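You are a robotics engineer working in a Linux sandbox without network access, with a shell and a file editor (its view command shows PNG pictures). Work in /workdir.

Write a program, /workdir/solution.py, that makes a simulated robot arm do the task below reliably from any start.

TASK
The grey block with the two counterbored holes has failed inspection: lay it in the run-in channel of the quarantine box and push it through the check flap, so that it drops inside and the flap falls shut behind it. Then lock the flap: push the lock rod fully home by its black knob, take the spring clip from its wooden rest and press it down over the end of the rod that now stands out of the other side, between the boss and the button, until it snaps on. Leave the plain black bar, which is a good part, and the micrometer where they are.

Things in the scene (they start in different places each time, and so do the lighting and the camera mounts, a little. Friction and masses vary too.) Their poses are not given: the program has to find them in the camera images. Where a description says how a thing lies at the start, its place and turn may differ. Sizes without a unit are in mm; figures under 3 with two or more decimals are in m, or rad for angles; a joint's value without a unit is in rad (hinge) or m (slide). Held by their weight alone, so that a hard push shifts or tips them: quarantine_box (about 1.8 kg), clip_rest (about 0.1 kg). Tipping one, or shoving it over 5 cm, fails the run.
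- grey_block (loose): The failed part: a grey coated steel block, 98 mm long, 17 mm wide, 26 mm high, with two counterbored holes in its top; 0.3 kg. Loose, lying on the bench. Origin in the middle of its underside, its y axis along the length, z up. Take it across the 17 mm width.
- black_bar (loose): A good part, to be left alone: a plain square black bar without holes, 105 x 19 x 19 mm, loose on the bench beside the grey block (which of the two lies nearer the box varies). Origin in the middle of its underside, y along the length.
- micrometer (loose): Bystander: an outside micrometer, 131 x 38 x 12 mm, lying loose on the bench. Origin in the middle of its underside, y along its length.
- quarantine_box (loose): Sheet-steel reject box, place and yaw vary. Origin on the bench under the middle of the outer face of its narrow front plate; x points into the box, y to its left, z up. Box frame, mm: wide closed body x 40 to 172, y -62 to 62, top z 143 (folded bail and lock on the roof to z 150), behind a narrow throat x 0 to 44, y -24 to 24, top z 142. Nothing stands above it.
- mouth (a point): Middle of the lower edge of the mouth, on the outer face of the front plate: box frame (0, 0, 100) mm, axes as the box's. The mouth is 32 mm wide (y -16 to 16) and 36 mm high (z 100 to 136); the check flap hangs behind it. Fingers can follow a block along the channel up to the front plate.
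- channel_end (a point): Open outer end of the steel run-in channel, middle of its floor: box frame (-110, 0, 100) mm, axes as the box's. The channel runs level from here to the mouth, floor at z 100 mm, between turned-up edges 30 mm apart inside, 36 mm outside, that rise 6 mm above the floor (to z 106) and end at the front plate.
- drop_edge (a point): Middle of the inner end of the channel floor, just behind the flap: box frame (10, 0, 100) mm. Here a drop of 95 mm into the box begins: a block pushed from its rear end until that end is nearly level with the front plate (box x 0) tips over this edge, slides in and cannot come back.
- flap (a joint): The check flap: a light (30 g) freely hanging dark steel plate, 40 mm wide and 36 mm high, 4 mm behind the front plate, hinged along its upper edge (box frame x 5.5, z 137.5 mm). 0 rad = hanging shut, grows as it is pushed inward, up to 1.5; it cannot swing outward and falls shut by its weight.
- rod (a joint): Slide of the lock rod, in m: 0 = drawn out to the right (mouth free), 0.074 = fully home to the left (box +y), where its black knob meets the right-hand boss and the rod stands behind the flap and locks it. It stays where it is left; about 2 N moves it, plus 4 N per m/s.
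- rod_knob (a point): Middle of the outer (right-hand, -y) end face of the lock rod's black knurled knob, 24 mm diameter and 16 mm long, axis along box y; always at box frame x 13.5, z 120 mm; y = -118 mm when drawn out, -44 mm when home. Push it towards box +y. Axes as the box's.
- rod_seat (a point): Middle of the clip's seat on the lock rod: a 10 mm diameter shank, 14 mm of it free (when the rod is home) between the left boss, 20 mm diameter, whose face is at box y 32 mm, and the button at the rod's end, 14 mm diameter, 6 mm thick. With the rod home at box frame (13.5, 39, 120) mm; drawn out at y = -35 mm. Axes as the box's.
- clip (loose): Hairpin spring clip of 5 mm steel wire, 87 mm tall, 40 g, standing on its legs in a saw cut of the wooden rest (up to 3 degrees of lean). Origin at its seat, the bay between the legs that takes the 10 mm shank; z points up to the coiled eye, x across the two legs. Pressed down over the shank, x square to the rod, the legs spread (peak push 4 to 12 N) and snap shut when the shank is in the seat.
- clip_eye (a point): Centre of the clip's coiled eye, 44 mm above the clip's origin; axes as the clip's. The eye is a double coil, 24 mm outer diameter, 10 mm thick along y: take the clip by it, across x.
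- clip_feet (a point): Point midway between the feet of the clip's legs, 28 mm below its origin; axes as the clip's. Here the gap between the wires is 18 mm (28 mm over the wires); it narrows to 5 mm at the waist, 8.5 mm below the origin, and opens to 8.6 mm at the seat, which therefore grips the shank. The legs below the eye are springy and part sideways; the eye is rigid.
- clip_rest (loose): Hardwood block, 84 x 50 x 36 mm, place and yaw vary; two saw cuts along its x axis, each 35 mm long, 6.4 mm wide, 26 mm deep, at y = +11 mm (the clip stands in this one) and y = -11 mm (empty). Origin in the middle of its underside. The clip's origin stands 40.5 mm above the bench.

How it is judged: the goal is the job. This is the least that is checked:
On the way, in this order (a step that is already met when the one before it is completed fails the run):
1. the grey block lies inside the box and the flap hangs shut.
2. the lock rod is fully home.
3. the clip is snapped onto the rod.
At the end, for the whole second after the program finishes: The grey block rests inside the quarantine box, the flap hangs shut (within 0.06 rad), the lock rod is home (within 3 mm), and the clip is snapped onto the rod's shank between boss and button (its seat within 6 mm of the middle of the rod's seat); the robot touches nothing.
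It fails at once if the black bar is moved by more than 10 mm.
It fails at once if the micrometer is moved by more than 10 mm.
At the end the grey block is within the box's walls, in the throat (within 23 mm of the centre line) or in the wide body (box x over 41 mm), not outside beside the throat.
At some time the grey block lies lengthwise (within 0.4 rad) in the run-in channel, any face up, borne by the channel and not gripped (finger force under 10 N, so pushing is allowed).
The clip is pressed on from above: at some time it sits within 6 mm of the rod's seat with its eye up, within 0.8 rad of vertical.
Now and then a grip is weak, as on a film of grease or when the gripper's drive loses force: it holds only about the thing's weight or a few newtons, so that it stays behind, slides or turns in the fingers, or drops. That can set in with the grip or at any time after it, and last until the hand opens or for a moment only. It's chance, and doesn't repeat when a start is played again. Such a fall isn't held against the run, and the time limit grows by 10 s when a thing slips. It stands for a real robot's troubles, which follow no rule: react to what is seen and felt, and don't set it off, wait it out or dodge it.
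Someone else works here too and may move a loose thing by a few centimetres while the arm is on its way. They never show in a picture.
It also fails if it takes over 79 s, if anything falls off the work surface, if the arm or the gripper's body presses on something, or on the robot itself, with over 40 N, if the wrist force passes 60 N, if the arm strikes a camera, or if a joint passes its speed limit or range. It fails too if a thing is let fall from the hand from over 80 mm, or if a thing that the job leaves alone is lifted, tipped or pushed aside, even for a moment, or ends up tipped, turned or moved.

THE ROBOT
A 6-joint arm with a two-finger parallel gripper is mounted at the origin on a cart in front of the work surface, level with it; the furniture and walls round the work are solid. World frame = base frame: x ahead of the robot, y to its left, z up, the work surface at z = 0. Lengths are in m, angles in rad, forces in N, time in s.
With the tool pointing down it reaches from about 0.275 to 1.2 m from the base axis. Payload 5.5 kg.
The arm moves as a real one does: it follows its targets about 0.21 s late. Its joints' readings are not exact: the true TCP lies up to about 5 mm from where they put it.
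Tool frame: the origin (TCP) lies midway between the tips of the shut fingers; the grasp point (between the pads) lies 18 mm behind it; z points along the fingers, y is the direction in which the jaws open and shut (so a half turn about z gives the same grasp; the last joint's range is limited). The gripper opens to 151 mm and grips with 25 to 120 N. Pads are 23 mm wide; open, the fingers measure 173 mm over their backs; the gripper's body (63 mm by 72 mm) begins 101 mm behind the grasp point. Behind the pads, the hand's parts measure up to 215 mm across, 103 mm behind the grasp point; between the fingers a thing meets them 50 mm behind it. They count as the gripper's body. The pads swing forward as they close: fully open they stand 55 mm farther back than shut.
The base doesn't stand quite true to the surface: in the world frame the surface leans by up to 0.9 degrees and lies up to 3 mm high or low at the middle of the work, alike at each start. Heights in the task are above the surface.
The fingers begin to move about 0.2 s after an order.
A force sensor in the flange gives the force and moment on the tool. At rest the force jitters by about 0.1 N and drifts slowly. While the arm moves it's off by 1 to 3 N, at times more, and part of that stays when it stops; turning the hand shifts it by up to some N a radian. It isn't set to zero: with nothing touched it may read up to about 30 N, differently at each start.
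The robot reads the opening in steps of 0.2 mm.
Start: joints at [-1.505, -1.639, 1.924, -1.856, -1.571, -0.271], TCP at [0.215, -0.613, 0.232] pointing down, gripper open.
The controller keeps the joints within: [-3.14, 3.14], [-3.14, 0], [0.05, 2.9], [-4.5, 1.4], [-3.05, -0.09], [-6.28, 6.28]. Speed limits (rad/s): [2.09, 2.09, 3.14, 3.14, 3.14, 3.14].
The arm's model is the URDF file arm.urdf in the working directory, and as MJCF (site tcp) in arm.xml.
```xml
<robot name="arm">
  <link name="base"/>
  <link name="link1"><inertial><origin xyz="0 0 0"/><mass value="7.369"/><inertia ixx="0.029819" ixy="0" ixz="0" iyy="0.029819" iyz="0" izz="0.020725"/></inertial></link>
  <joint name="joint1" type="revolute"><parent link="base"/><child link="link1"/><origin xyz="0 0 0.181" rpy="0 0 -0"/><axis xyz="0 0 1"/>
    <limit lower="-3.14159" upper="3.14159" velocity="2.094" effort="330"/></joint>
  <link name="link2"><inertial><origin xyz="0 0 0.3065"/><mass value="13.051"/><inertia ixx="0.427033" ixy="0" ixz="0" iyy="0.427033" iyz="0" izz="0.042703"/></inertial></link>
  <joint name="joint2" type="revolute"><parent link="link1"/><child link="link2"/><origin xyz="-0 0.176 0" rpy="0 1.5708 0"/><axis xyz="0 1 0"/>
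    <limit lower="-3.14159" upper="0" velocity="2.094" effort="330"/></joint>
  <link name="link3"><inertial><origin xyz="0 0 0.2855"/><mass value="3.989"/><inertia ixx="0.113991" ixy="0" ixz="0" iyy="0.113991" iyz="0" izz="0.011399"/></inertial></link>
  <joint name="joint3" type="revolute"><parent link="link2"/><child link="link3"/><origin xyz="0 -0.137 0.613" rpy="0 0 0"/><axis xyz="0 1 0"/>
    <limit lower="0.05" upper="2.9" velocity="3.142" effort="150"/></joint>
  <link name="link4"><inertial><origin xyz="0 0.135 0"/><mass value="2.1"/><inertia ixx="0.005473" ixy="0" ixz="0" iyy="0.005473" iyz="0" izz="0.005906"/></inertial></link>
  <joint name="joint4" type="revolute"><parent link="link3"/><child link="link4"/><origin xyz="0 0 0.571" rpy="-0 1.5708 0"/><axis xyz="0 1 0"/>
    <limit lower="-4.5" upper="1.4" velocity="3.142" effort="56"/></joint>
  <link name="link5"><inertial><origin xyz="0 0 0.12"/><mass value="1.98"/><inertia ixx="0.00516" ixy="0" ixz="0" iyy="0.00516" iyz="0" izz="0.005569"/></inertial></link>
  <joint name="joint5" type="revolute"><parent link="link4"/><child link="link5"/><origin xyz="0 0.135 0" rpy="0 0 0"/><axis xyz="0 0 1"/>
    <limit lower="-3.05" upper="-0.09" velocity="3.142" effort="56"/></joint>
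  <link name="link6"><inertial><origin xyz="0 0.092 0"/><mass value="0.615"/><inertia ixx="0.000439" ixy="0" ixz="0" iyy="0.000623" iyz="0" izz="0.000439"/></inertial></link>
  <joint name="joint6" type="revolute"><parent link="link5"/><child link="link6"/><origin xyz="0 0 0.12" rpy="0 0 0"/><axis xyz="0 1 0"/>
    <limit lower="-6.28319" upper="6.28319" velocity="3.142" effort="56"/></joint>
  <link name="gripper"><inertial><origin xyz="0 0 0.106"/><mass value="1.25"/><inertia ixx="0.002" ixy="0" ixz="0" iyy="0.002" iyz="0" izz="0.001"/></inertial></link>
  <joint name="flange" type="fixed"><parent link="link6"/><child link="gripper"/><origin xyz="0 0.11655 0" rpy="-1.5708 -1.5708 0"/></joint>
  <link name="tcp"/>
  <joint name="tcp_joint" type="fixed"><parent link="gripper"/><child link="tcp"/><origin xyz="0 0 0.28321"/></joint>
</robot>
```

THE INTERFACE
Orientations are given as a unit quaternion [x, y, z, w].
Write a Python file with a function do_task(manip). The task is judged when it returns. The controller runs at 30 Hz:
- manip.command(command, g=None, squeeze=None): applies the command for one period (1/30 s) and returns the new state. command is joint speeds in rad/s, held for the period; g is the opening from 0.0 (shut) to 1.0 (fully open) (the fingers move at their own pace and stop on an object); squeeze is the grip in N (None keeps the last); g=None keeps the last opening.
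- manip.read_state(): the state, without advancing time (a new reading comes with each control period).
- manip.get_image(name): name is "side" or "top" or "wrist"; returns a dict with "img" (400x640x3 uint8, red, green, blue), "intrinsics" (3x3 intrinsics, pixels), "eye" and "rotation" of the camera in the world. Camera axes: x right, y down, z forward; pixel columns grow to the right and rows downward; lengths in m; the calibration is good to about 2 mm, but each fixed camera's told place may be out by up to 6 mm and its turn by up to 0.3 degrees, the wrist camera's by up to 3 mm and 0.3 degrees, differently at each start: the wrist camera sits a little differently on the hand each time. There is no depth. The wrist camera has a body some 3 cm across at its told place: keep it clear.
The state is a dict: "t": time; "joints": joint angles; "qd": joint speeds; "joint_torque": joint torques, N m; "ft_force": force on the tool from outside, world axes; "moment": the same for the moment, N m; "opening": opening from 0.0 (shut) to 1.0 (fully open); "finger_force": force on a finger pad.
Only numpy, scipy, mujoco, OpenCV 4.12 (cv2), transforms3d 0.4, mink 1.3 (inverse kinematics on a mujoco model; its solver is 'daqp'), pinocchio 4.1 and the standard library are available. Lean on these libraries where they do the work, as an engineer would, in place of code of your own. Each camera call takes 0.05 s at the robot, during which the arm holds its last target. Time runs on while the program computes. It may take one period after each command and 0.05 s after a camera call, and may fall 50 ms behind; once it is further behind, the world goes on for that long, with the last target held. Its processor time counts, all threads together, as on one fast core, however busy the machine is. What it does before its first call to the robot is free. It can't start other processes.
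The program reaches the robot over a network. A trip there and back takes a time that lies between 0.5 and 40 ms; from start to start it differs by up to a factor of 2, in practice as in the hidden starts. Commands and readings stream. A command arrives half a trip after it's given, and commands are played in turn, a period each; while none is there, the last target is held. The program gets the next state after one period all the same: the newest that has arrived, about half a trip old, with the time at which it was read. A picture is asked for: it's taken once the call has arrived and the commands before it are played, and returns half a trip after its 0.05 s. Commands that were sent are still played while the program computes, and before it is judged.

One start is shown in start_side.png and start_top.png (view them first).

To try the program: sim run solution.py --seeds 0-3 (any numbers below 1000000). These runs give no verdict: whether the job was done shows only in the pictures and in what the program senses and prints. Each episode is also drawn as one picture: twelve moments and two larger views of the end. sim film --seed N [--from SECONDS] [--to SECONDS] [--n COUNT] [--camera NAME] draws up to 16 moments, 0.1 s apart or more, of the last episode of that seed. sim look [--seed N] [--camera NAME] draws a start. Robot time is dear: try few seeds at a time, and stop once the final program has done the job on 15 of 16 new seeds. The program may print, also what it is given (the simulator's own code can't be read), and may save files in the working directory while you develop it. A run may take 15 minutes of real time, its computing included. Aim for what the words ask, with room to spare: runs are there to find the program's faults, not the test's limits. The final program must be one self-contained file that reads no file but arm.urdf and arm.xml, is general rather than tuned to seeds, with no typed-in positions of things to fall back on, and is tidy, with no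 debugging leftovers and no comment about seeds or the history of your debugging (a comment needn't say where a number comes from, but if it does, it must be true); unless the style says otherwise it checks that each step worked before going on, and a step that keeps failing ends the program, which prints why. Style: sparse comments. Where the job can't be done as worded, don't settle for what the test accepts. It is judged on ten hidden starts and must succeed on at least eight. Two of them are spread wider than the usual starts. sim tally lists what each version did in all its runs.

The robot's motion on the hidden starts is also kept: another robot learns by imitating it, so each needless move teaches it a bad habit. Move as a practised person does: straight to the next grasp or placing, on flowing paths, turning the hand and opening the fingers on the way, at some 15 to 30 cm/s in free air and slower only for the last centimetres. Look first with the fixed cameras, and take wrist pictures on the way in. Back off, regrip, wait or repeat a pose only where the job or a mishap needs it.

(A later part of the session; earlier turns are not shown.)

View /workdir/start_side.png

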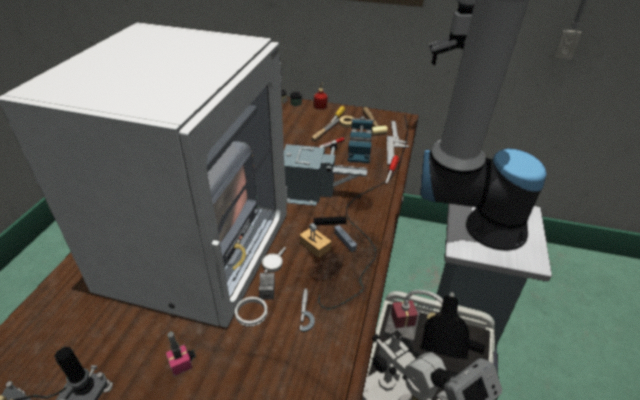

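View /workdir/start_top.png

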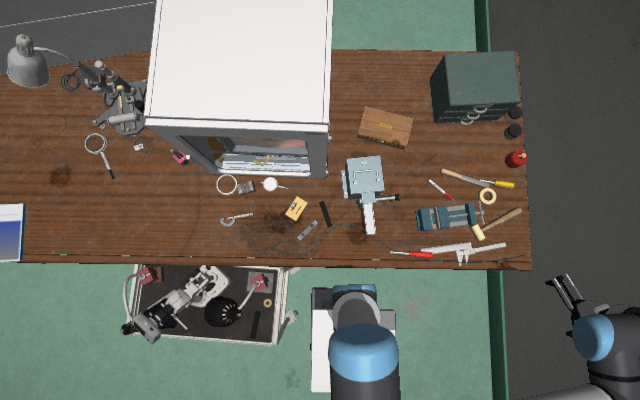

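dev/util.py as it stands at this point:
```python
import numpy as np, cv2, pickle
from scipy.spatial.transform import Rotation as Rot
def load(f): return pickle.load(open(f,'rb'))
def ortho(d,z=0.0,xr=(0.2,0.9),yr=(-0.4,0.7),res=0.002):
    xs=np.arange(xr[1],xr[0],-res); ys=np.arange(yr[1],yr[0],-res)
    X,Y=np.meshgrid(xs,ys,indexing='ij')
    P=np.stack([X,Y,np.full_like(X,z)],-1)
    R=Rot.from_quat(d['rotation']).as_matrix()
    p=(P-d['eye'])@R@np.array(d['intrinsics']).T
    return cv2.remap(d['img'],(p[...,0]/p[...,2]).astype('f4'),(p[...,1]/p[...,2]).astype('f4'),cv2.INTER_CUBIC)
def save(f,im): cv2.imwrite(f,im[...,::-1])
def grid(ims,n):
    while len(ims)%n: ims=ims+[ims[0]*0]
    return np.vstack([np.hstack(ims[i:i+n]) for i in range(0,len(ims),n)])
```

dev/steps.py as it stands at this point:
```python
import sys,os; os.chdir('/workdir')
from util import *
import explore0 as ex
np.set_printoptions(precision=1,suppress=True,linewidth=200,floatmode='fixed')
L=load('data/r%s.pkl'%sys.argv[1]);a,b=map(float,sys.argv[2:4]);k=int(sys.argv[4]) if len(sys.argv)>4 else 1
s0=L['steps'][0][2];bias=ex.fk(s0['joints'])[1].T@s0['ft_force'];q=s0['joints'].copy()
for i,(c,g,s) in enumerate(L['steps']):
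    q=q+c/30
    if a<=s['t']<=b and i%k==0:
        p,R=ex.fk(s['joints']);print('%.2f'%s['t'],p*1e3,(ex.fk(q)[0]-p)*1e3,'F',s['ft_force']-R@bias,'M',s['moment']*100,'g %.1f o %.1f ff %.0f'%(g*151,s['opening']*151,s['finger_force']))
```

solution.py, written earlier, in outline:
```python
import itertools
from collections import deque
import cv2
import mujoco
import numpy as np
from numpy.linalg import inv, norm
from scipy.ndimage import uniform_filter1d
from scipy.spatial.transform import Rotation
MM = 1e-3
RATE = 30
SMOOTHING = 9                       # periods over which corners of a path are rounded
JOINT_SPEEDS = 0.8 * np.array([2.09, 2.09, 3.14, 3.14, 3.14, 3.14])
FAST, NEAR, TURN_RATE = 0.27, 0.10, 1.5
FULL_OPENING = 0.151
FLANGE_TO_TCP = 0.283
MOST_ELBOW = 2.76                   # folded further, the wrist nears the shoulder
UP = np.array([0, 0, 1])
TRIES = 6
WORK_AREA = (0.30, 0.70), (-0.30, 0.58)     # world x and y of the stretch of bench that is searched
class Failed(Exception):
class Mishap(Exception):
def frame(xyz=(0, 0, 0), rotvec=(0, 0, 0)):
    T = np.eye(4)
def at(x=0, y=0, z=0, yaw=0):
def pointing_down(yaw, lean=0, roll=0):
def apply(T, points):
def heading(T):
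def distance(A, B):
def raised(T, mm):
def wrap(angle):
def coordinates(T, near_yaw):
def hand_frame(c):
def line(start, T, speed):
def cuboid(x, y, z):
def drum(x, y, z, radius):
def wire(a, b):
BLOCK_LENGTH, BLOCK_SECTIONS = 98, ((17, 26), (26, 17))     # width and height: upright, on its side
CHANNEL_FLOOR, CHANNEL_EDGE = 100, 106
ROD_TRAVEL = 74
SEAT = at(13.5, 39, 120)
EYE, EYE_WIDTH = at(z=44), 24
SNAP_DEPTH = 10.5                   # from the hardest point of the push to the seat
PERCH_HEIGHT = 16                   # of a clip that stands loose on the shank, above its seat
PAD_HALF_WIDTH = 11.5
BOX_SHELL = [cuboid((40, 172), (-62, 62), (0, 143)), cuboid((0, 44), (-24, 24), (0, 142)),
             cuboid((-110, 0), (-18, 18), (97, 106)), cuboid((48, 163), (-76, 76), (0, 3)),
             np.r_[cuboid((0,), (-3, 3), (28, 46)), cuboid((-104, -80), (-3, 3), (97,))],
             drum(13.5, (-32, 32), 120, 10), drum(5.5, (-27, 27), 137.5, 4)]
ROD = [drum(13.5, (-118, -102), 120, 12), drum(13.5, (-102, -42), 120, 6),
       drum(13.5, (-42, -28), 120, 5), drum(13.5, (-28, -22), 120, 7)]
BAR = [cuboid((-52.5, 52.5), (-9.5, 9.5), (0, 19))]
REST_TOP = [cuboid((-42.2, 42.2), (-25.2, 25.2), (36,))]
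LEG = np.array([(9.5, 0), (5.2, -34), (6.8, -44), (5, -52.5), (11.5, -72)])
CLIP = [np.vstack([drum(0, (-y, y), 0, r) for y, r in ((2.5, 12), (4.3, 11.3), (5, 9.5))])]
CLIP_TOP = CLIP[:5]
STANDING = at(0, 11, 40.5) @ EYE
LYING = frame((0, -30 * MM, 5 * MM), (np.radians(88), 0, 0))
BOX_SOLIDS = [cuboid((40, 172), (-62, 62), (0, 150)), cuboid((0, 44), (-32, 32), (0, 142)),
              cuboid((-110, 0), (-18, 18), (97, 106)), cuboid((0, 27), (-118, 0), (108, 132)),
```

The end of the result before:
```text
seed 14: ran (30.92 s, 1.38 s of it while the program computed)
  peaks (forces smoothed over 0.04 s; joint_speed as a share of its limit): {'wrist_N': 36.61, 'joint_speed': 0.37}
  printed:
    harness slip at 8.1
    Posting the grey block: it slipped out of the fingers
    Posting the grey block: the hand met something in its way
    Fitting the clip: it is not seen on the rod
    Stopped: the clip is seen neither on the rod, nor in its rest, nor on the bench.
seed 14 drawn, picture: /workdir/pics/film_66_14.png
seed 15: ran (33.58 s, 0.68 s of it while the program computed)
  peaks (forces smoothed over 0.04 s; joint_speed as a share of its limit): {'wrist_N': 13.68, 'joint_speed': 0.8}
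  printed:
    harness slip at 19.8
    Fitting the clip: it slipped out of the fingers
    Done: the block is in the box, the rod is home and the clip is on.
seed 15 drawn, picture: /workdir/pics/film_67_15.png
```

```bash
cd /workdir/dev; python3 show.py 14 a | awk '$2>7.5' | head -120
```

View /workdir/pics/a.png

View /workdir/pics/b.png

```text
8 8.0 steel 11 0.66 288 [ 566.6 -182.2   -1.5] [8.  0.  0.3] 
8 8.0 steel 11 0.69 287 [ 565.7 -183.3   -0.6] [ 8.   0.2 -0.3] 
8 8.0 steel 11 0.34 293 [ 555.4 -184.8   -2.6] [ 7.9  0.2 -0.1] 
8 8.0 grey 1 0.93 57 [ 525.7 -139.6  158.6] [36.8 -1.5  0.2] inhand [-0.5 -0.3 10.7] [179.9   1.8 179.8]
9 9.5 steel 11 0.81 95 [ 564.5 -183.2   -1.3] [8.1 0.  0.3] 
9 9.5 grey 1 0.59 35 [ 473.3 -209.5   -1.3] [ 6.7 -0.  -0. ] 
9 9.5 grey 1 0.38 36 [ 471.1 -201.    -1.3] [18.8  0.   0. ] 
9 9.5 grey 1 0.32 49 [ 456.4 -211.5   -1.3] [ 6.6 -0.  -0. ] 
9 9.5 grey 1 0.30 67 [ 434.3 -214.    -1.3] [ 6.6 -0.   0. ] 
9 9.5 grey 1 0.88 37 [ 471.9 -200.7  103.6] [ 7.  -0.  -0.4] 
9 9.5 grey 1 0.42 41 [ 470.6 -194.4  104.7] [17.5  0.  -0. ] 
9 9.5 grey 1 0.51 53 [ 457.1 -202.5  103.6] [ 6.8 -0.  -0.4] 
9 9.5 grey 1 0.14 54 [ 529.8 -234.6  104.6] [53.3  0.  -0. ] 
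9 9.5 grey 1 0.64 38 [ 472.8 -206.2   -1.9] [ 6.9 -0.  -0.1] 
9 9.5 grey 1 0.36 51 [ 456.3 -208.2   -1.9] [ 6.3 -0.  -0.1] 
9 9.5 grey 1 0.35 73 [ 429.8 -211.    -1.9] [ 5.1 -0.  -0.2] 
9 9.5 grey 1 0.30 42 [ 471.9 -199.3   -1.4] [20.7  0.   0. ] 
9 9.5 grey 1 0.50 42 [ 471.4 -196.6  104.7] [ 6.9 -0.  -0. ] 
9 9.5 grey 1 0.12 52 [ 535.4 -240.8  104.5] [39.4  0.  -0. ] 
9 9.5 grey 1 0.25 69 [ 507.  -231.3  104.7] [-82.8  -0.   -0. ] 
9 9.5 grey 1 0.32 100 [ 459.8 -237.8  104.6] [-82.   0.   0.] 
10 14.1 steel 11 0.82 223 [ 565.3 -183.4   -1.9] [ 7.9 -0.1  0.3] 
11 16.1 steel 11 0.91 260 [ 565.7 -181.8   -2.3] [ 8. -0.  0.] 
11 16.1 steel 2 0.85 43 [ 555.3 -108.6   -2.3] [ 8. -0.  0.] 
12 18.4 timber 1 0.76 62 [525.2 211.2   0. ] [ 9.3 -0.  -0. ] 
12 18.4 steel 5 0.88 44 [523.4 222.   84.5] [9.2 0.1 0. ] 
13 18.8 timber 1 0.68 84 [525.7 205.9   0.5] [ 9.4  0.  -0. ] 
13 18.8 steel 5 0.89 68 [522.7 222.1  85.1] [ 9.3  0.4 -2.3] 
14 19.2 timber 1 0.70 93 [525.6 206.2   0.1] [ 9.3  0.  -0. ] 
14 19.2 steel 5 0.86 81 [522.6 222.3  84.7] [ 9.4  0.  -2.3] 
15 21.9 steel 11 0.69 114 [ 564.2 -180.9   -2.1] [ 7.5 -0.   0.2] 
15 21.9 steel 11 0.82 116 [ 563.3 -180.1   -1.8] [7.  0.1 0.7] 
15 21.9 steel 11 0.34 124 [ 578.5 -175.4   -2.3] [ 5.1  0.  -0.2] 
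15 21.9 steel 9 0.93 99 [554.8  -0.3 199.2] [ 8.4 -0.1  1.6] inhand [  0.2  -0.  -11.4] [-90.1   0.1 179.9]
16 22.4 steel 11 0.83 304 [ 564.9 -180.4   -1.8] [ 7.9 -0.1  0.5] 
16 22.4 steel 9 0.94 97 [566.6 -87.9 219.9] [ 7.7 -0.1  1.8] inhand [  0.4  -0.  -11.9] [-90.    0.1 179.9]
17 22.6 steel 11 0.86 391 [ 565.4 -181.6   -1.8] [ 7.8 -0.1 -0. ] 
17 22.6 steel 9 0.92 97 [ 570.5 -122.4  218.9] [7.1 0.  1.2] inhand [  0.4   0.  -12.1] [-89.8   0.1 180. ]
18 25.4 steel 11 0.90 341 [ 565.5 -181.6   -1.9] [ 7.8 -0.1 -0.1] 
18 25.4 steel 9 0.29 72 [ 573.2 -140.5  118.1] [ 8.  -0.6 -1.4] 
18 25.4 steel 9 0.28 72 [ 573.3 -140.4  118.2] [ 8.2 -0.8 -1.2] 
18 25.4 steel 9 0.15 64 [ 573.4 -140.7  118. ] [ 8.5 -2.  -1. ] 
18 25.4 steel 9 0.00 62 [ 573.3 -140.9  118. ] [  7.9 -34.5  -0.1] 
18 25.4 steel 9 0.29 69 [ 573.2 -140.5  118.1] [ 8.  -0.6 -1.4] 
18 25.4 steel 9 0.22 64 [ 573.1 -140.7  118. ] [ 6.9 -0.2 -1.4] 
18 25.4 steel 9 0.00 26 [ 573.3 -140.9  118. ] [ 7.8 -0.1 14.2] 
18 25.4 steel 9 0.00 34 [ 573.3 -140.9  118. ] [  6.4 -11.5  14.4] 
18 25.4 steel 9 0.00 45 [ 573.3 -140.9  118. ] [  4.8 -22.8  15. ] 
18 25.4 steel 9 0.00 58 [ 573.3 -140.9  118. ] [  2.9 -34.1  16.2] 
18 25.4 steel 9 0.00 26 [ 573.3 -140.9  118. ] [ 9.2 11.2 14.4] 
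18 25.4 steel 9 0.00 33 [ 573.3 -140.9  118. ] [10.8 22.5 15. ] 
18 25.4 steel 9 0.08 72 [ 573.5 -142.6  117.8] [ 8.2 -0.8 -9.7] 
18 25.4 steel 9 0.03 82 [ 573.2 -140.7  118. ] [  7.1  -3.7 -15.1] 
18 25.4 steel 9 0.01 70 [ 573.3 -140.9  118. ] [ 10.  -19.7 -15.1] 
18 25.4 steel 9 0.01 72 [ 573.2 -140.6  118. ] [  7.3 -18.  -14.8] 
18 25.4 steel 9 0.01 84 [ 573.2 -140.8  118.1] [  6.1  11.5 -14.7] 
18 25.4 steel 9 0.03 75 [ 573.1 -140.5  117.8] [  5.8  18.8 -15.1] 
18 25.4 steel 9 0.03 33 [ 573.2 -140.4  118.2] [10.8  5.  29.8] 
18 25.4 steel 9 0.00 45 [ 573.3 -140.9  118. ] [  5.  -11.1  28.9] 
18 25.4 steel 9 0.00 54 [ 573.3 -140.8  117.9] [  1.9 -22.1  30.1] 
18 25.4 steel 9 0.01 64 [ 573.2 -141.4  118. ] [ -9.9 -41.6  38.5] 
18 25.4 steel 9 0.00 34 [ 573.3 -140.9  118. ] [10.6 10.9 28.9] 
18 25.4 steel 9 0.00 36 [ 573.3 -140.9  118. ] [13.7 21.8 30.1] 
18 25.4 steel 9 0.04 94 [ 573.3 -141.1  118. ] [ 10.6  -5.2 -28.7] 
18 25.4 steel 9 0.02 96 [ 573.4 -140.8  118.1] [  8.1  -6.4 -29. ] 
18 25.4 steel 9 0.03 90 [ 573.2 -140.5  117.9] [  6.6 -10.3 -29. ] 
18 25.4 steel 9 0.03 76 [ 573.2 -141.1  118.1] [ 20.  -35.8 -33.6] 
18 25.4 steel 9 0.03 93 [ 573.2 -141.2  118. ] [ 12.8  -3.3 -28.3] 
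18 25.4 steel 9 0.02 103 [ 573.2 -140.8  117.9] [  6.7  13.5 -29.2] 
19 26.2 steel 11 0.91 307 [ 565.5 -181.7   -1.9] [ 7.8 -0.1 -0.1] 
19 26.2 steel 9 0.20 62 [ 573.3 -140.7  118.1] [ 7.8 -0.2 -1.4] 
19 26.2 steel 9 0.22 60 [ 573.3 -140.5  118.1] [ 8.  -0.6 -1.2] 
19 26.2 steel 9 0.17 50 [ 573.3 -140.7  118. ] [ 8.1 -2.1 -0.8] 
19 26.2 steel 9 0.00 60 [ 573.3 -141.   118. ] [  7.9 -34.5  -0.1] 
19 26.2 steel 9 0.24 59 [ 573.2 -140.6  118.1] [ 8.  -0.2 -1.2] 
19 26.2 steel 9 0.21 49 [ 573.1 -140.7  118.1] [ 7.2  1.6 -1.1] 
19 26.2 steel 9 0.00 17 [ 573.3 -141.   118. ] [ 7.8 -0.1 14.2] 
19 26.2 steel 9 0.00 30 [ 573.3 -141.   118. ] [  6.4 -11.5  14.4] 
19 26.2 steel 9 0.02 53 [ 573.5 -142.3  117.9] [  5.5 -22.4  19.5] 
19 26.2 steel 9 0.03 75 [ 573.1 -141.2  118.3] [ -1.4 -44.7  19. ] 
19 26.2 steel 9 0.00 20 [ 573.3 -141.   118. ] [ 9.2 11.2 14.4] 
19 26.2 steel 9 0.00 27 [ 573.3 -141.   118. ] [10.8 22.5 15. ] 
19 26.2 steel 9 0.05 61 [ 573.3 -141.1  118.1] [  9.3  -6.3 -14.2] 
19 26.2 steel 9 0.01 65 [ 573.3 -140.7  118. ] [  9.  -10.4 -14.7] 
19 26.2 steel 9 0.01 66 [ 573.3 -141.   118. ] [ 10.8 -22.6 -15.3] 
19 26.2 steel 9 0.01 77 [ 573.3 -140.9  118. ] [ 12.2 -32.  -16.3] 
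19 26.2 steel 9 0.17 55 [ 573.5 -143.8  118.2] [ 7.5  0.7 -4.9] 
19 26.2 steel 9 0.05 58 [ 573.2 -140.3  118. ] [  6.   18.3 -16.2] 
19 26.2 steel 9 0.00 30 [ 573.3 -141.   118. ] [ 7.8 -0.1 28.5] 
19 26.2 steel 9 0.00 38 [ 573.3 -141.   118. ] [  5.  -11.1  28.9] 
19 26.2 steel 9 0.02 44 [ 573.3 -141.   118. ] [  1.4 -22.8  30.3] 
19 26.2 steel 9 0.04 52 [ 573.2 -140.   118.3] [  2.4 -26.2  26.5] 
19 26.2 steel 9 0.00 30 [ 573.3 -141.   118. ] [10.6 10.9 28.9] 
19 26.2 steel 9 0.00 31 [ 573.3 -141.   118. ] [13.7 21.8 30.1] 
19 26.2 steel 9 0.00 80 [ 573.3 -141.   118. ] [  7.8  -0.1 -28.8] 
19 26.2 steel 9 0.00 81 [ 573.3 -141.   118.1] [ 10.7 -11.1 -29.1] 
19 26.2 steel 9 0.00 79 [ 573.3 -140.9  118. ] [ 13.6 -21.9 -30.3] 
19 26.2 steel 9 0.00 90 [ 573.4 -140.2  117.8] [ 11.1 -23.5 -30.5] 
19 26.2 steel 9 0.00 90 [ 573.3 -141.   118. ] [  4.9  10.9 -29.1] 
19 26.2 steel 9 0.01 84 [ 573.3 -141.2  118. ] [  0.1  24.4 -31.2] 
19 26.2 steel 11 0.83 334 [ 565.5 -181.7   -1.9] [ 7.8 -0.1 -0.1] 
19 26.2 steel 9 0.26 102 [ 536.9 -283.     0. ] [-168.7   -0.     0. ] 
19 26.2 steel 9 0.21 117 [ 501.1 -256.4    0.2] [94.4 -0.   0. ] 
19 26.2 steel 9 0.50 20 [465.5 -22.2  -0. ] [175.5  -0.    0. ] 
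19 26.2 steel 9 0.27 37 [599.5 -88.8   0.1] [-83.8   0.    0. ] 
19 26.2 steel 9 0.00 0 [523.6 225.2  36.1] [40.  0.  0.] 
19 26.2 steel 9 0.00 0 [499.1 221.7  36.1] [128.   0.   0.] 
19 26.2 steel 9 0.00 0 [558.6 190.2  36.1] [40.  0.  0.] 
19 26.2 steel 9 0.00 0 [520.1 207.7  36.1] [88.  0.  0.] 
20 27.4 steel 11 0.66 207 [ 565.6 -181.5   -2. ] [ 7.9 -0.1 -0. ] 
20 27.4 steel 11 0.67 207 [ 565.4 -181.4   -2. ] [7.9 0.  0. ] 
20 27.4 steel 11 0.67 206 [ 565.3 -181.4   -2. ] [7.9 0.2 0. ] 
20 27.4 steel 9 0.08 103 [ 522.3 -164.4    0.1] [-77.1  -0.   -0. ] 
20 27.4 steel 9 0.11 97 [ 532.9 -161.9    0.1] [-75.8  -0.    0. ] 
20 27.4 steel 9 0.12 21 [ 476.  -197.8    0.1] [145.6   0.   -0. ] 
20 27.4 steel 9 0.22 23 [ 510.5 -195.8    0.2] [-143.6    0.    -0. ] 
20 27.4 steel 9 0.00 0 [495.6 211.2  36.1] [96.  0.  0.] 
20 27.4 steel 9 0.00 0 [558.6 225.2  36.1] [96.  0.  0.] 
20 27.4 steel 9 0.00 0 [513.1 225.2  36.1] [96.  0.  0.] 
20 27.4 steel 9 0.00 0 [530.6 225.2  36.1] [96.  0.  0.]
```

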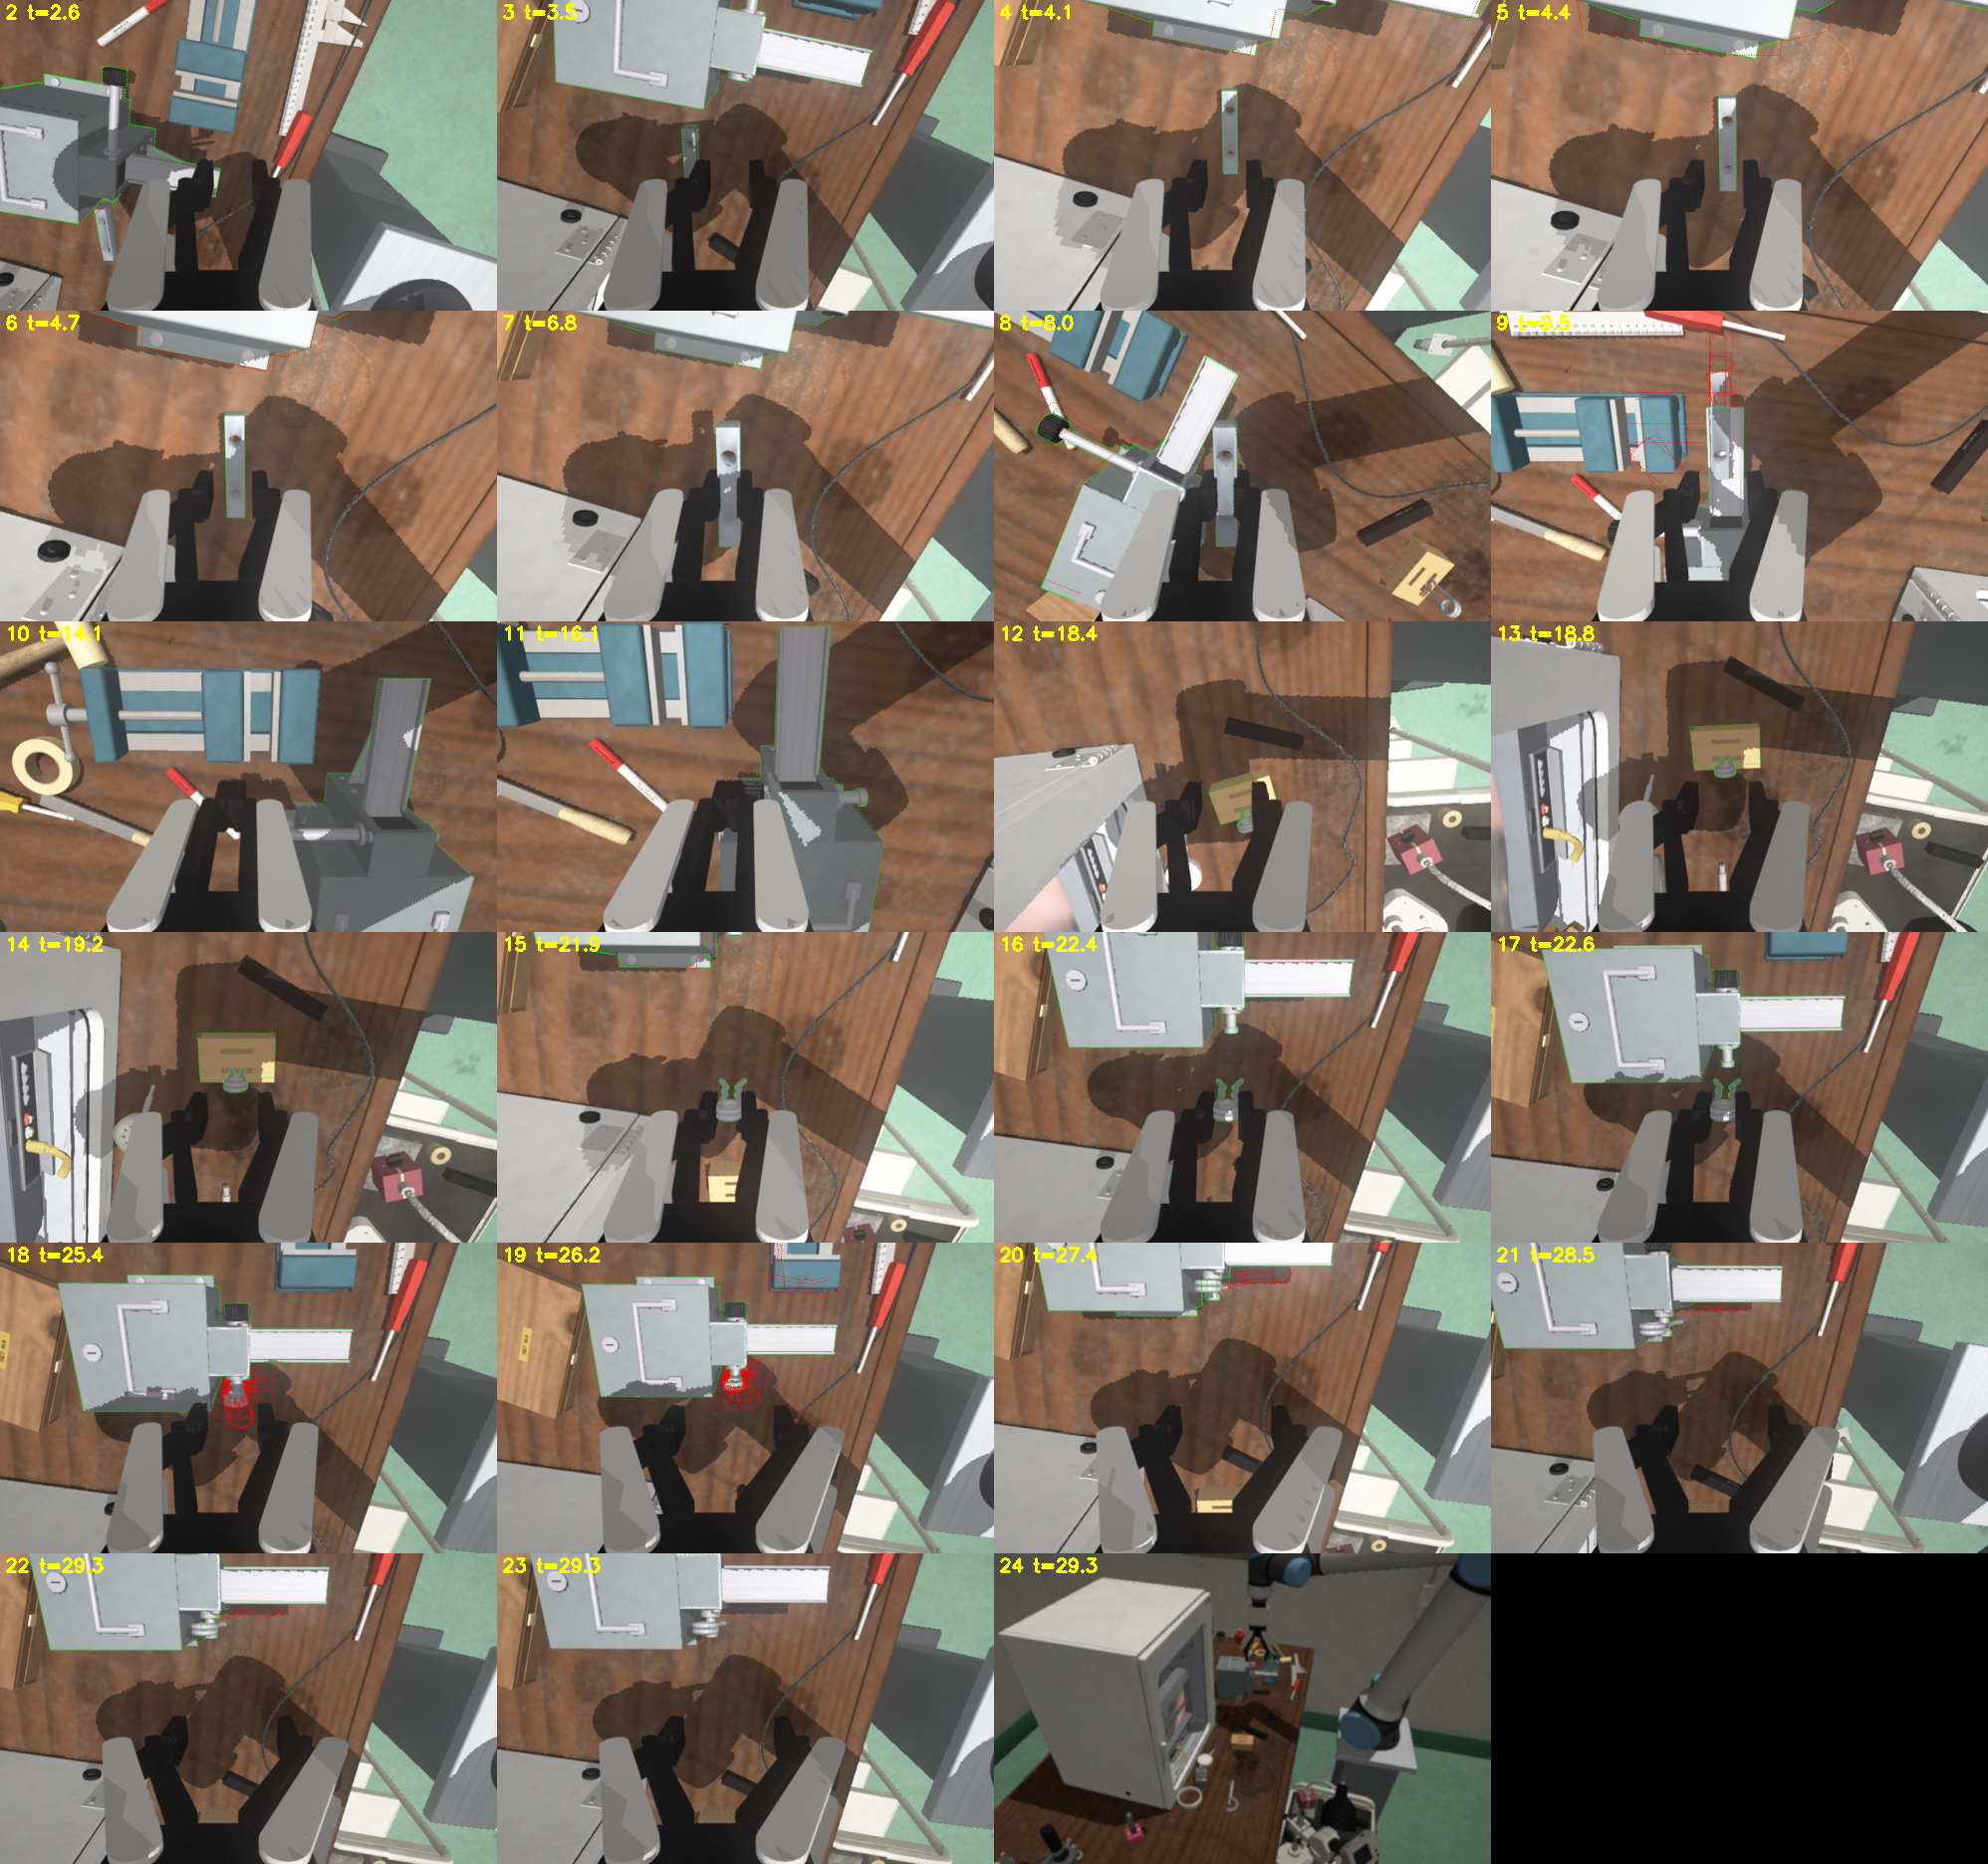

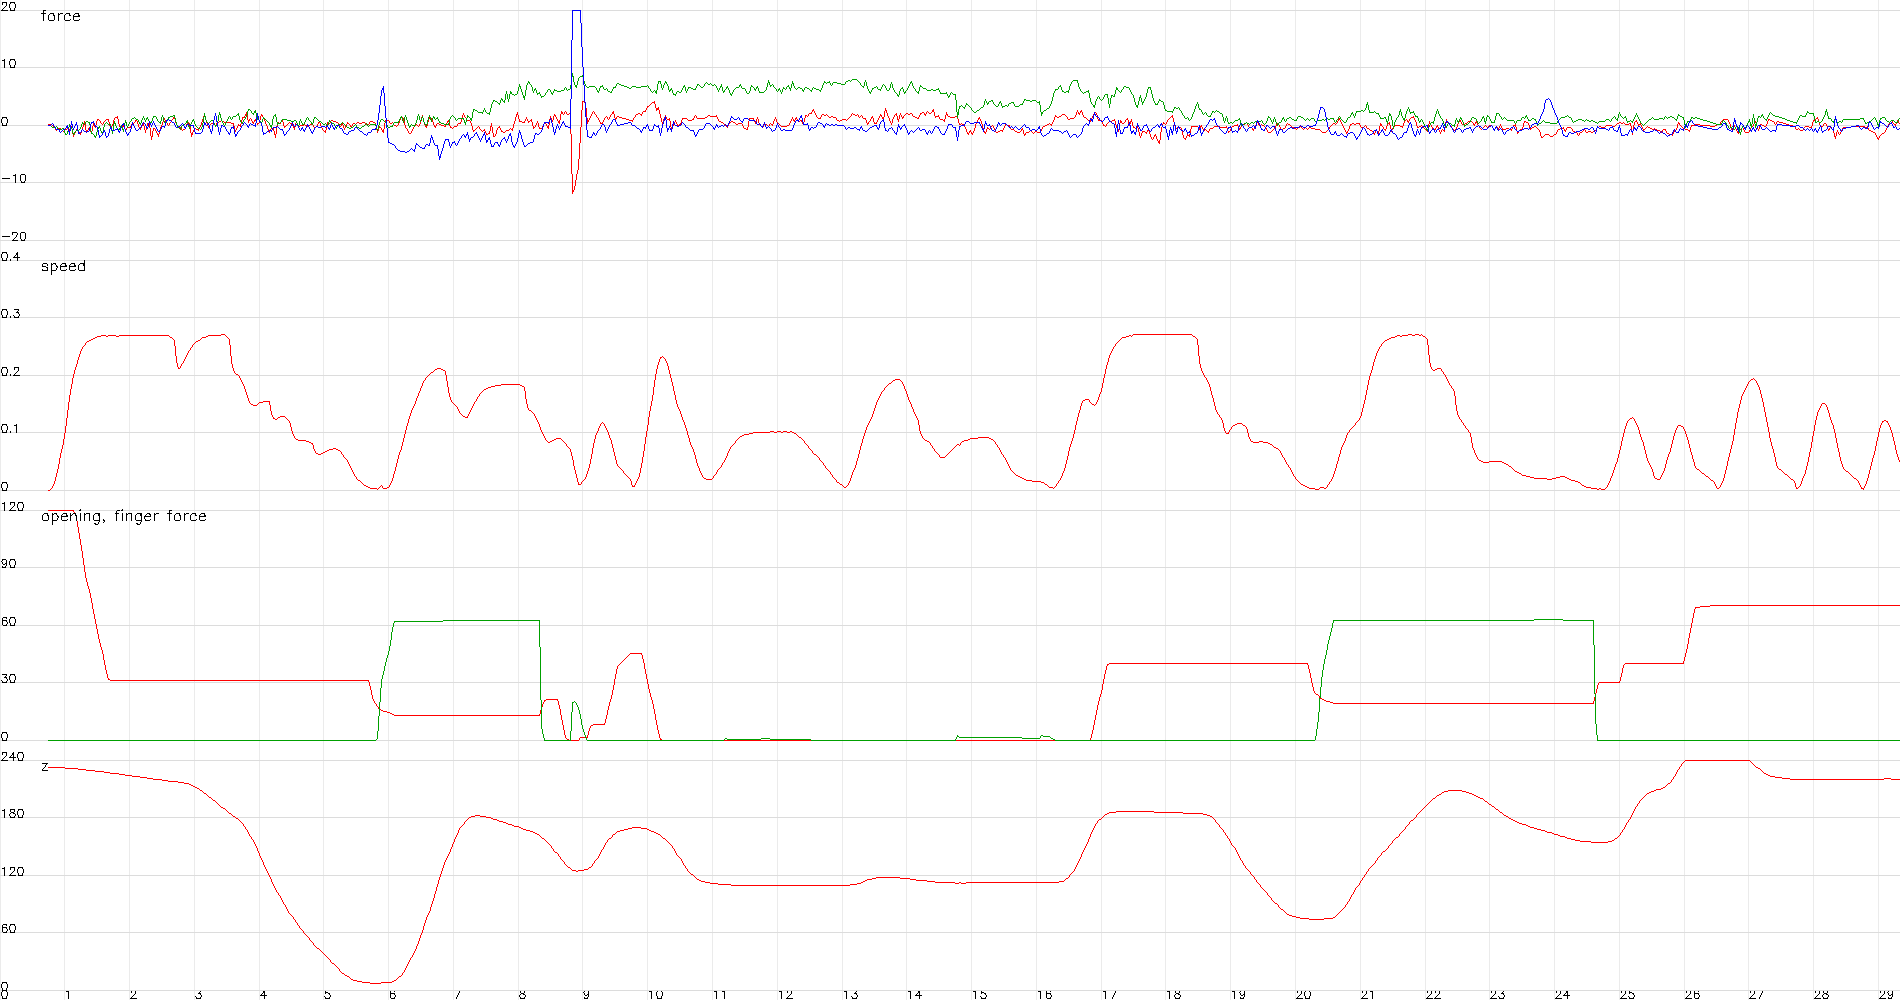

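```bash
cd /workdir/dev; cat > zc.py <<'E'
import sys,os; sys.path.insert(0,'/workdir'); os.chdir('/workdir');sys.path.insert(0,'dev')
from util import *
import solution as S
out=[]
for a in sys.argv[1:]:
    sd,i=a.split(':');L=load('data/r%s.pkl'%sd);i=int(i)
    f=[f for f in L['fits'] if f['i']==i and len(f['parts'])in(5,9)][0]
    d=L['pics'][i][2];v=S.View(d['img'],d['intrinsics'],f['cam']);v.hidden=np.unpackbits(f['hid']).reshape(400,640)
    p,n=S.outline(v,f['parts'],f['T'],2);uv=v.project(S.apply(f['T'],p));off,fd=S.find_edges(v,uv,n,3,S.steel)
    c=uv.mean(0).astype(int);c=np.clip(c,(40,50),(600,350));sl=np.s_[c[1]-50:c[1]+50,c[0]-40:c[0]+40];k=6
    im=cv2.resize(d['img'][sl],None,fx=k,fy=k,interpolation=cv2.INTER_CUBIC)
    for q,a,b in zip(uv,off,fd): cv2.circle(im,(int((q[0]-sl[1].start+.5)*k),int((q[1]-sl[0].start+.5)*k)),2,(0,255,0) if b and abs(a)<1.3 else (255,255,0) if b else (255,0,0),-1)
    out.append(im);j=np.argmax(uv[:,0]);print(d['img'][int(uv[j,1]),int(uv[j,0])-5:int(uv[j,0])+7].T)
save('pics/a.png',grid(out,4))
E
python3 zc.py 14:17 14:18 14:19 13:18; python3 steps.py 14 23.2 24.9 2
```

View /workdir/pics/a.png

```text
[[103 103 102 105 109 109  81  69  68  69  70  71]
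 [100 102 101 104 107 108  75  58  56  56  57  57]
 [103 105 104 106 111 111  73  52  48  48  49  48]]
[[114 115 111 108 107  77  68  70  73  76  77  72]
 [113 114 108 107 105  73  60  62  63  65  65  61]
 [116 117 112 109 108  70  54  56  57  58  59  54]]
[[189 176 151 135 120 116 109  87  78  79  80  81]
 [188 175 149 134 117 114 105  79  70  72  71  73]
 [194 179 153 138 121 119 105  78  67  68  69  69]]
[[139 136 133 134 131 108  86  81  82  84  85  89]
 [145 142 137 138 136 104  74  68  68  69  69  71]
 [142 139 136 137 133  98  64  58  58  59  60  61]]
23.20 [ 572.8 -140.8  183.8] [ 0.1  0.1 -8.7] F [-0.8  1.0 -1.0] M [-5.0  3.0  0.3] g 0.0 o 19.1 ff 62
23.27 [ 572.9 -140.8  180.8] [ 0.1  0.1 -7.6] F [-0.6  0.8 -0.9] M [-3.1  2.2  1.2] g 0.0 o 19.1 ff 62
23.33 [ 572.9 -140.7  178.2] [ 0.1  0.1 -6.4] F [-0.9  0.7 -0.4] M [-3.2  3.2  1.2] g 0.0 o 19.1 ff 62
23.40 [ 572.9 -140.6  175.9] [ 0.1  0.0 -5.4] F [ 0.0  0.3 -0.8] M [-3.2  3.9  1.7] g 0.0 o 19.1 ff 62
23.47 [ 572.9 -140.6  173.9] [ 0.1  0.0 -4.8] F [-0.7  0.9 -1.0] M [-2.8  3.4  1.1] g 0.0 o 19.1 ff 62
23.53 [ 572.9 -140.6  172.2] [ 0.1 -0.0 -4.5] F [ 0.6  1.1 -0.7] M [-2.9  3.8  1.3] g 0.0 o 19.1 ff 62
23.60 [ 572.9 -140.6  170.7] [ 0.1 -0.0 -4.3] F [ 0.2  0.7 -0.8] M [-4.9 20.3  2.1] g 0.0 o 19.1 ff 62
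23.67 [ 572.9 -140.6  169.2] [ 0.1 -0.0 -4.2] F [-0.5  1.2  0.1] M [-6.2 30.1  2.0] g 0.0 o 19.1 ff 63
23.73 [ 573.0 -140.6  167.9] [ 0.0  0.0 -4.2] F [-0.6 -0.0  0.1] M [-6.9 37.8  0.5] g 0.0 o 19.1 ff 63
23.80 [ 573.0 -140.7  166.6] [-0.0  0.1 -4.2] F [-2.1  0.5  1.8] M [-8.1 45.3  1.5] g 0.0 o 19.1 ff 63
23.87 [ 573.1 -140.7  165.3] [-0.1  0.1 -4.3] F [-1.7  0.4  4.2] M [-7.3 54.8  1.6] g 0.0 o 19.1 ff 63
23.93 [ 573.1 -140.8  164.0] [-0.1  0.2 -4.4] F [-2.0  0.3  4.3] M [-9.6 64.8  1.4] g 0.0 o 19.1 ff 63
24.00 [ 573.1 -140.8  162.7] [-0.1  0.2 -4.4] F [-1.7  0.2  2.4] M [-12.4  62.2   1.8] g 0.0 o 19.1 ff 63
24.07 [ 573.1 -140.7  161.2] [-0.0  0.1 -4.3] F [-0.8  0.8  0.6] M [-11.7  47.2   2.9] g 0.0 o 19.1 ff 63
24.13 [ 573.0 -140.6  159.7] [ 0.1  0.0 -3.9] F [-0.5  1.3 -1.7] M [-9.3 31.1  2.7] g 0.0 o 19.1 ff 63
24.20 [ 572.9 -140.6  158.3] [ 0.1 -0.0 -3.3] F [-0.4  1.7 -2.0] M [-7.0 24.3  2.2] g 0.0 o 19.1 ff 62
24.27 [ 572.9 -140.6  157.1] [ 0.1 -0.0 -2.7] F [-0.6  1.1 -1.5] M [-6.5 25.6  1.4] g 0.0 o 19.1 ff 62
24.33 [ 572.9 -140.6  156.1] [ 0.1 -0.0 -1.9] F [-1.3  0.8 -1.1] M [-5.7 24.1  1.7] g 0.0 o 19.1 ff 62
24.40 [ 572.9 -140.6  155.3] [ 0.1 -0.0 -1.2] F [-1.3  1.0 -0.9] M [-5.9 25.8  2.0] g 0.0 o 19.1 ff 62
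24.47 [ 572.9 -140.6  154.8] [ 0.1 -0.0 -0.7] F [-0.8  0.6 -0.5] M [-6.0 28.9  1.5] g 30.0 o 19.1 ff 63
24.53 [ 572.9 -140.6  154.5] [ 0.1 -0.0 -0.4] F [-1.1  0.6 -0.7] M [-5.8 31.6  1.4] g 30.0 o 19.1 ff 63
24.60 [ 572.9 -140.6  154.3] [ 0.1 -0.0 -0.2] F [-1.2  0.6 -0.6] M [-5.6 33.4  1.5] g 30.0 o 19.1 ff 63
24.67 [ 572.9 -140.6  154.2] [ 0.1 -0.0 -0.0] F [-0.4  0.2 -0.3] M [-2.9  4.5  0.6] g 30.0 o 28.1 ff 0
24.73 [ 573.0 -140.6  154.2] [ 0.0 -0.0  1.3] F [-0.5  0.5 -0.6] M [-3.4  3.1  1.2] g 30.0 o 29.9 ff 0
24.80 [ 573.0 -140.6  154.4] [ 0.0 -0.0  4.2] F [-0.1  1.0 -0.8] M [-2.8  4.0  1.6] g 30.0 o 30.1 ff 0
24.87 [ 572.9 -140.6  155.4] [ 0.1 -0.1  8.7] F [-0.2  0.6 -0.5] M [-2.9  2.0  1.9] g 40.0 o 30.1 ff 0
```

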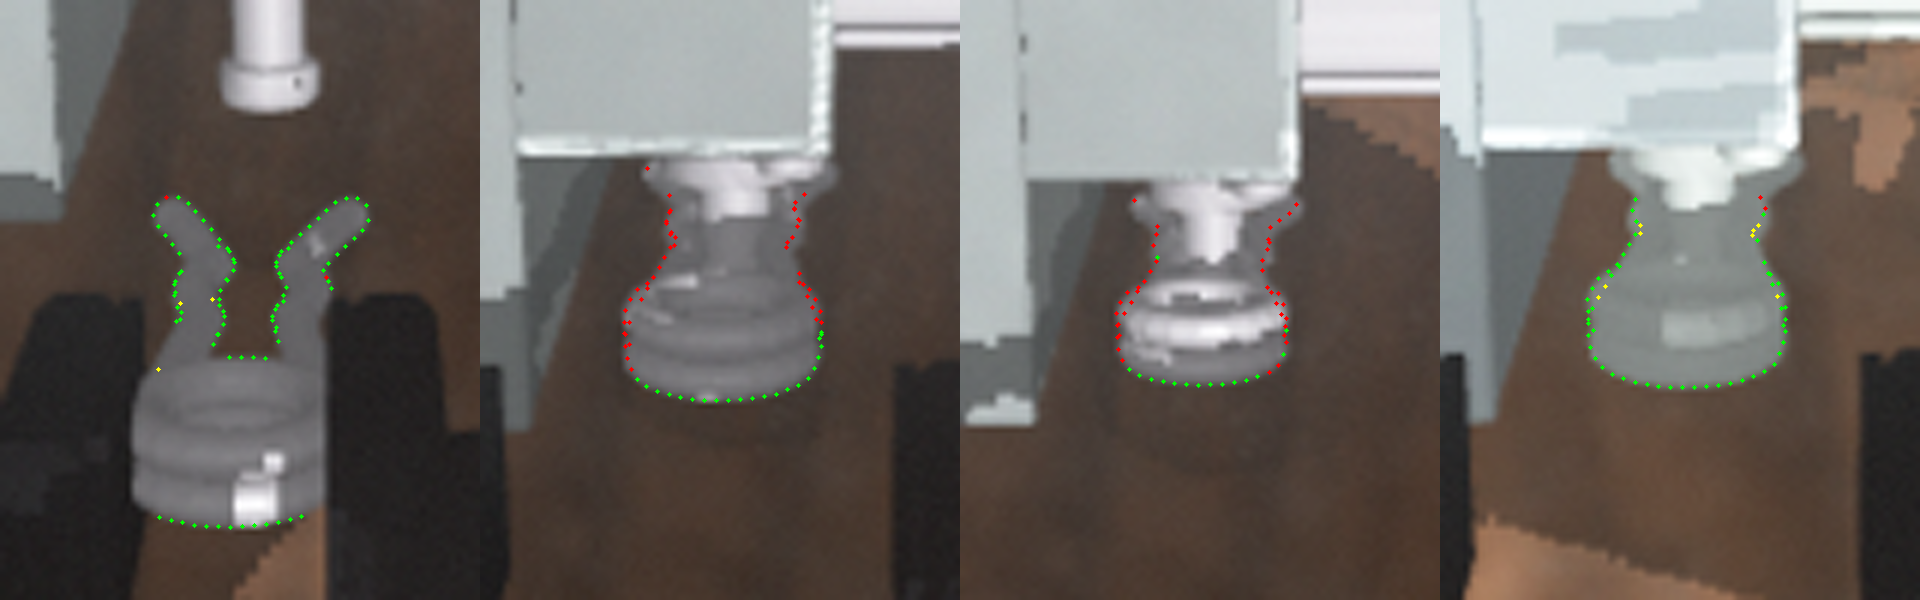

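```bash
cd /workdir/dev; OMP_NUM_THREADS=1 python3 - <<'E'
import sys,os; sys.path.insert(0,'/workdir'); os.chdir('/workdir');sys.path.insert(0,'dev')
from util import *
import solution as S, glob,collections
np.set_printoptions(precision=2,suppress=True,linewidth=200)
R=collections.defaultdict(list)
for sd in (2,3,4,5,6,7,8,9,10,11,12,13,14,15,16,21,26,35):
    L=load('data/r%d.pkl'%sd);best={}
    for f in L['fits']:
        if f['look']!='steel' or f['hand'] is None: continue
        n=len(f['parts']);c=f['parts'][0].mean(0)
        kind='box' if n==11 else 'rod' if n==2 else 'final' if c[2]>.03 else 'fallen' if abs(c[1])>.02 else 'standing' if n==5 else 'held'
        k=(f['i'],kind)
        if f['count']>20 and (k not in best or f['share']>best[k]['share']): best[k]=f
    for (i,kind),f in best.items():
        if kind=='final' and sd==14 and i>19 or kind=='fallen' and sd==14 or kind!='final' and f['share']<.45: continue
        d=L['pics'][i][2];v=S.View(d['img'],d['intrinsics'],f['cam']);v.hidden=np.unpackbits(f['hid']).reshape(400,640)
        fs=[S.Fit(v,f['parts'],lk,f['T'],S.spread(1,1,1,1,1,1),spacing=2) for lk in (S.steel,S.grey)]
        R[kind].append([fs[0].share,fs[1].share,1e3*S.distance(*(x.pose for x in fs)),sd])
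for k,r in R.items():
    r=np.array(r);print(k,len(r),'min',r.min(0)[:2],'p10',np.percentile(r,10,0)[:2],'med',np.median(r,0)[:3],'minmax',r[:,:2].max(1).min())
print(np.array(R['final']).T);print(np.array(R['fallen']).T)
E
```

```text
box 269 min [0.51 0.39] p10 [0.68 0.63] med [0.82 0.81 0.52] minmax 0.5063291139240507
rod 18 min [0.79 0.75] p10 [0.82 0.79] med [0.83 0.82 0.08] minmax 0.7948717948717948
standing 47 min [0.78 0.35] p10 [0.8  0.44] med [0.87 0.59 0.16] minmax 0.7764705882352941
held 56 min [0.79 0.74] p10 [0.89 0.83] med [0.94 0.94 0.13] minmax 0.8163265306122449
final 21 min [0.22 0.35] p10 [0.36 0.79] med [0.8  0.82 0.15] minmax 0.358974358974359
fallen 8 min [0.93 0.95] p10 [0.94 0.96] med [0.96 0.97 0.56] minmax 0.9473684210526315
[[ 0.78  0.8   0.85  0.8   0.8   0.83  0.85  0.36  0.5   0.78  0.81  0.76  0.81  0.75  0.75  0.26  0.22  0.91  0.84  0.83  0.83]
 [ 0.8   0.79  0.88  0.8   0.8   0.82  0.84  0.35  0.42  0.81  0.85  0.79  0.8   0.85  0.85  0.89  0.89  0.91  0.85  0.83  0.82]
 [ 0.11  0.05  0.2   0.23  0.15  0.03  0.12  0.07  0.19  0.25  0.15  0.15  0.25  0.29  0.21  0.45  0.7   0.09  0.14  0.11  0.11]
 [ 2.    3.    4.    5.    6.    7.    8.    9.    9.   10.   11.   12.   13.   13.   13.   14.   14.   15.   16.   26.   35.  ]]
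[[ 0.95  0.94  0.95  0.93  0.97  0.97  0.96  0.96]
 [ 0.95  0.97  0.97  0.97  0.97  0.97  0.98  0.98]
 [ 0.55  0.58  0.7   0.57  0.37  0.39  0.55  0.65]
 [ 9.    9.    9.    9.   15.   15.   15.   15.  ]]
```

```bash
cd /workdir/dev; OMP_NUM_THREADS=1 python3 - <<'E'
import sys,os; sys.path.insert(0,'/workdir'); os.chdir('/workdir');sys.path.insert(0,'dev')
from util import *
import solution as S, glob,collections
np.set_printoptions(precision=2,suppress=True,linewidth=200)
R=collections.defaultdict(list)
looks=[S.steel]+[(lambda rgb,w=w:(S.steel(rgb)[0]+w*S.pale(rgb)[0],S.steel(rgb)[1])) for w in (.15,.25,.35)]
rng=np.random.default_rng(0)
for sd in (2,3,4,5,6,7,8,10,11,12,13,14,15,16,21,26,35):
    L=load('data/r%d.pkl'%sd);best={}
    for f in L['fits']:
        if f['look']!='steel' or f['hand'] is None: continue
        n=len(f['parts']);c=f['parts'][0].mean(0)
        kind='box' if n==11 else 'rod' if n==2 else 'final' if c[2]>.03 else 'fallen' if abs(c[1])>.02 else 'standing' if n==5 else 'held'
        k=(f['i'],kind)
        if f['count']>20 and (k not in best or f['share']>best[k]['share']): best[k]=f
    for (i,kind),f in best.items():
        if kind=='final' and sd==14 and i>19 or kind=='fallen' and sd==14 or kind!='final' and f['share']<.45: continue
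        d=L['pics'][i][2];v=S.View(d['img'],d['intrinsics'],f['cam']);v.hidden=np.unpackbits(f['hid']).reshape(400,640)
        T=f['T']@S.frame(rng.normal(size=3)*(1e-3,1e-3,5e-4))
        fs=[S.Fit(v,f['parts'],lk,T,S.spread(2,2,1,1,1,1),spacing=2) for lk in looks]
        R[kind].append([x.share for x in fs]+[1e3*S.distance(x.pose,f['T']) for x in fs])
for k,r in R.items():
    r=np.array(r);print(k,len(r),'min',r.min(0)[:4],'p10',np.percentile(r,10,0)[:4],'med',np.median(r,0),'p95',np.percentile(r,95,0)[4:])
E
```

```text
box 251 min [0.49 0.51 0.51 0.41] p10 [0.68 0.69 0.69 0.7 ] med [0.81 0.82 0.83 0.82 0.51 0.51 0.49 0.49] p95 [2.08 2.2  2.4  2.45]
rod 17 min [0.81 0.81 0.81 0.81] p10 [0.82 0.82 0.82 0.82] med [0.83 0.83 0.83 0.83 0.66 0.66 0.66 0.66] p95 [1.07 1.07 1.07 1.07]
standing 45 min [0.75 0.61 0.58 0.57] p10 [0.79 0.76 0.68 0.59] med [0.86 0.86 0.83 0.83 0.32 0.32 0.35 0.39] p95 [0.9  0.9  0.83 0.84]
held 52 min [0.79 0.78 0.79 0.8 ] p10 [0.89 0.89 0.89 0.89] med [0.94 0.94 0.94 0.94 0.35 0.35 0.35 0.33] p95 [1.   1.01 0.96 0.96]
final 19 min [0.21 0.66 0.7  0.78] p10 [0.66 0.76 0.78 0.79] med [0.8  0.8  0.83 0.82 0.4  0.36 0.51 0.51] p95 [1.03 1.03 1.03 1.03]
fallen 4 min [0.96 0.96 0.96 0.96] p10 [0.96 0.96 0.96 0.96] med [0.96 0.96 0.97 0.97 0.36 0.37 0.36 0.36] p95 [0.92 0.92 0.92 0.92]
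```

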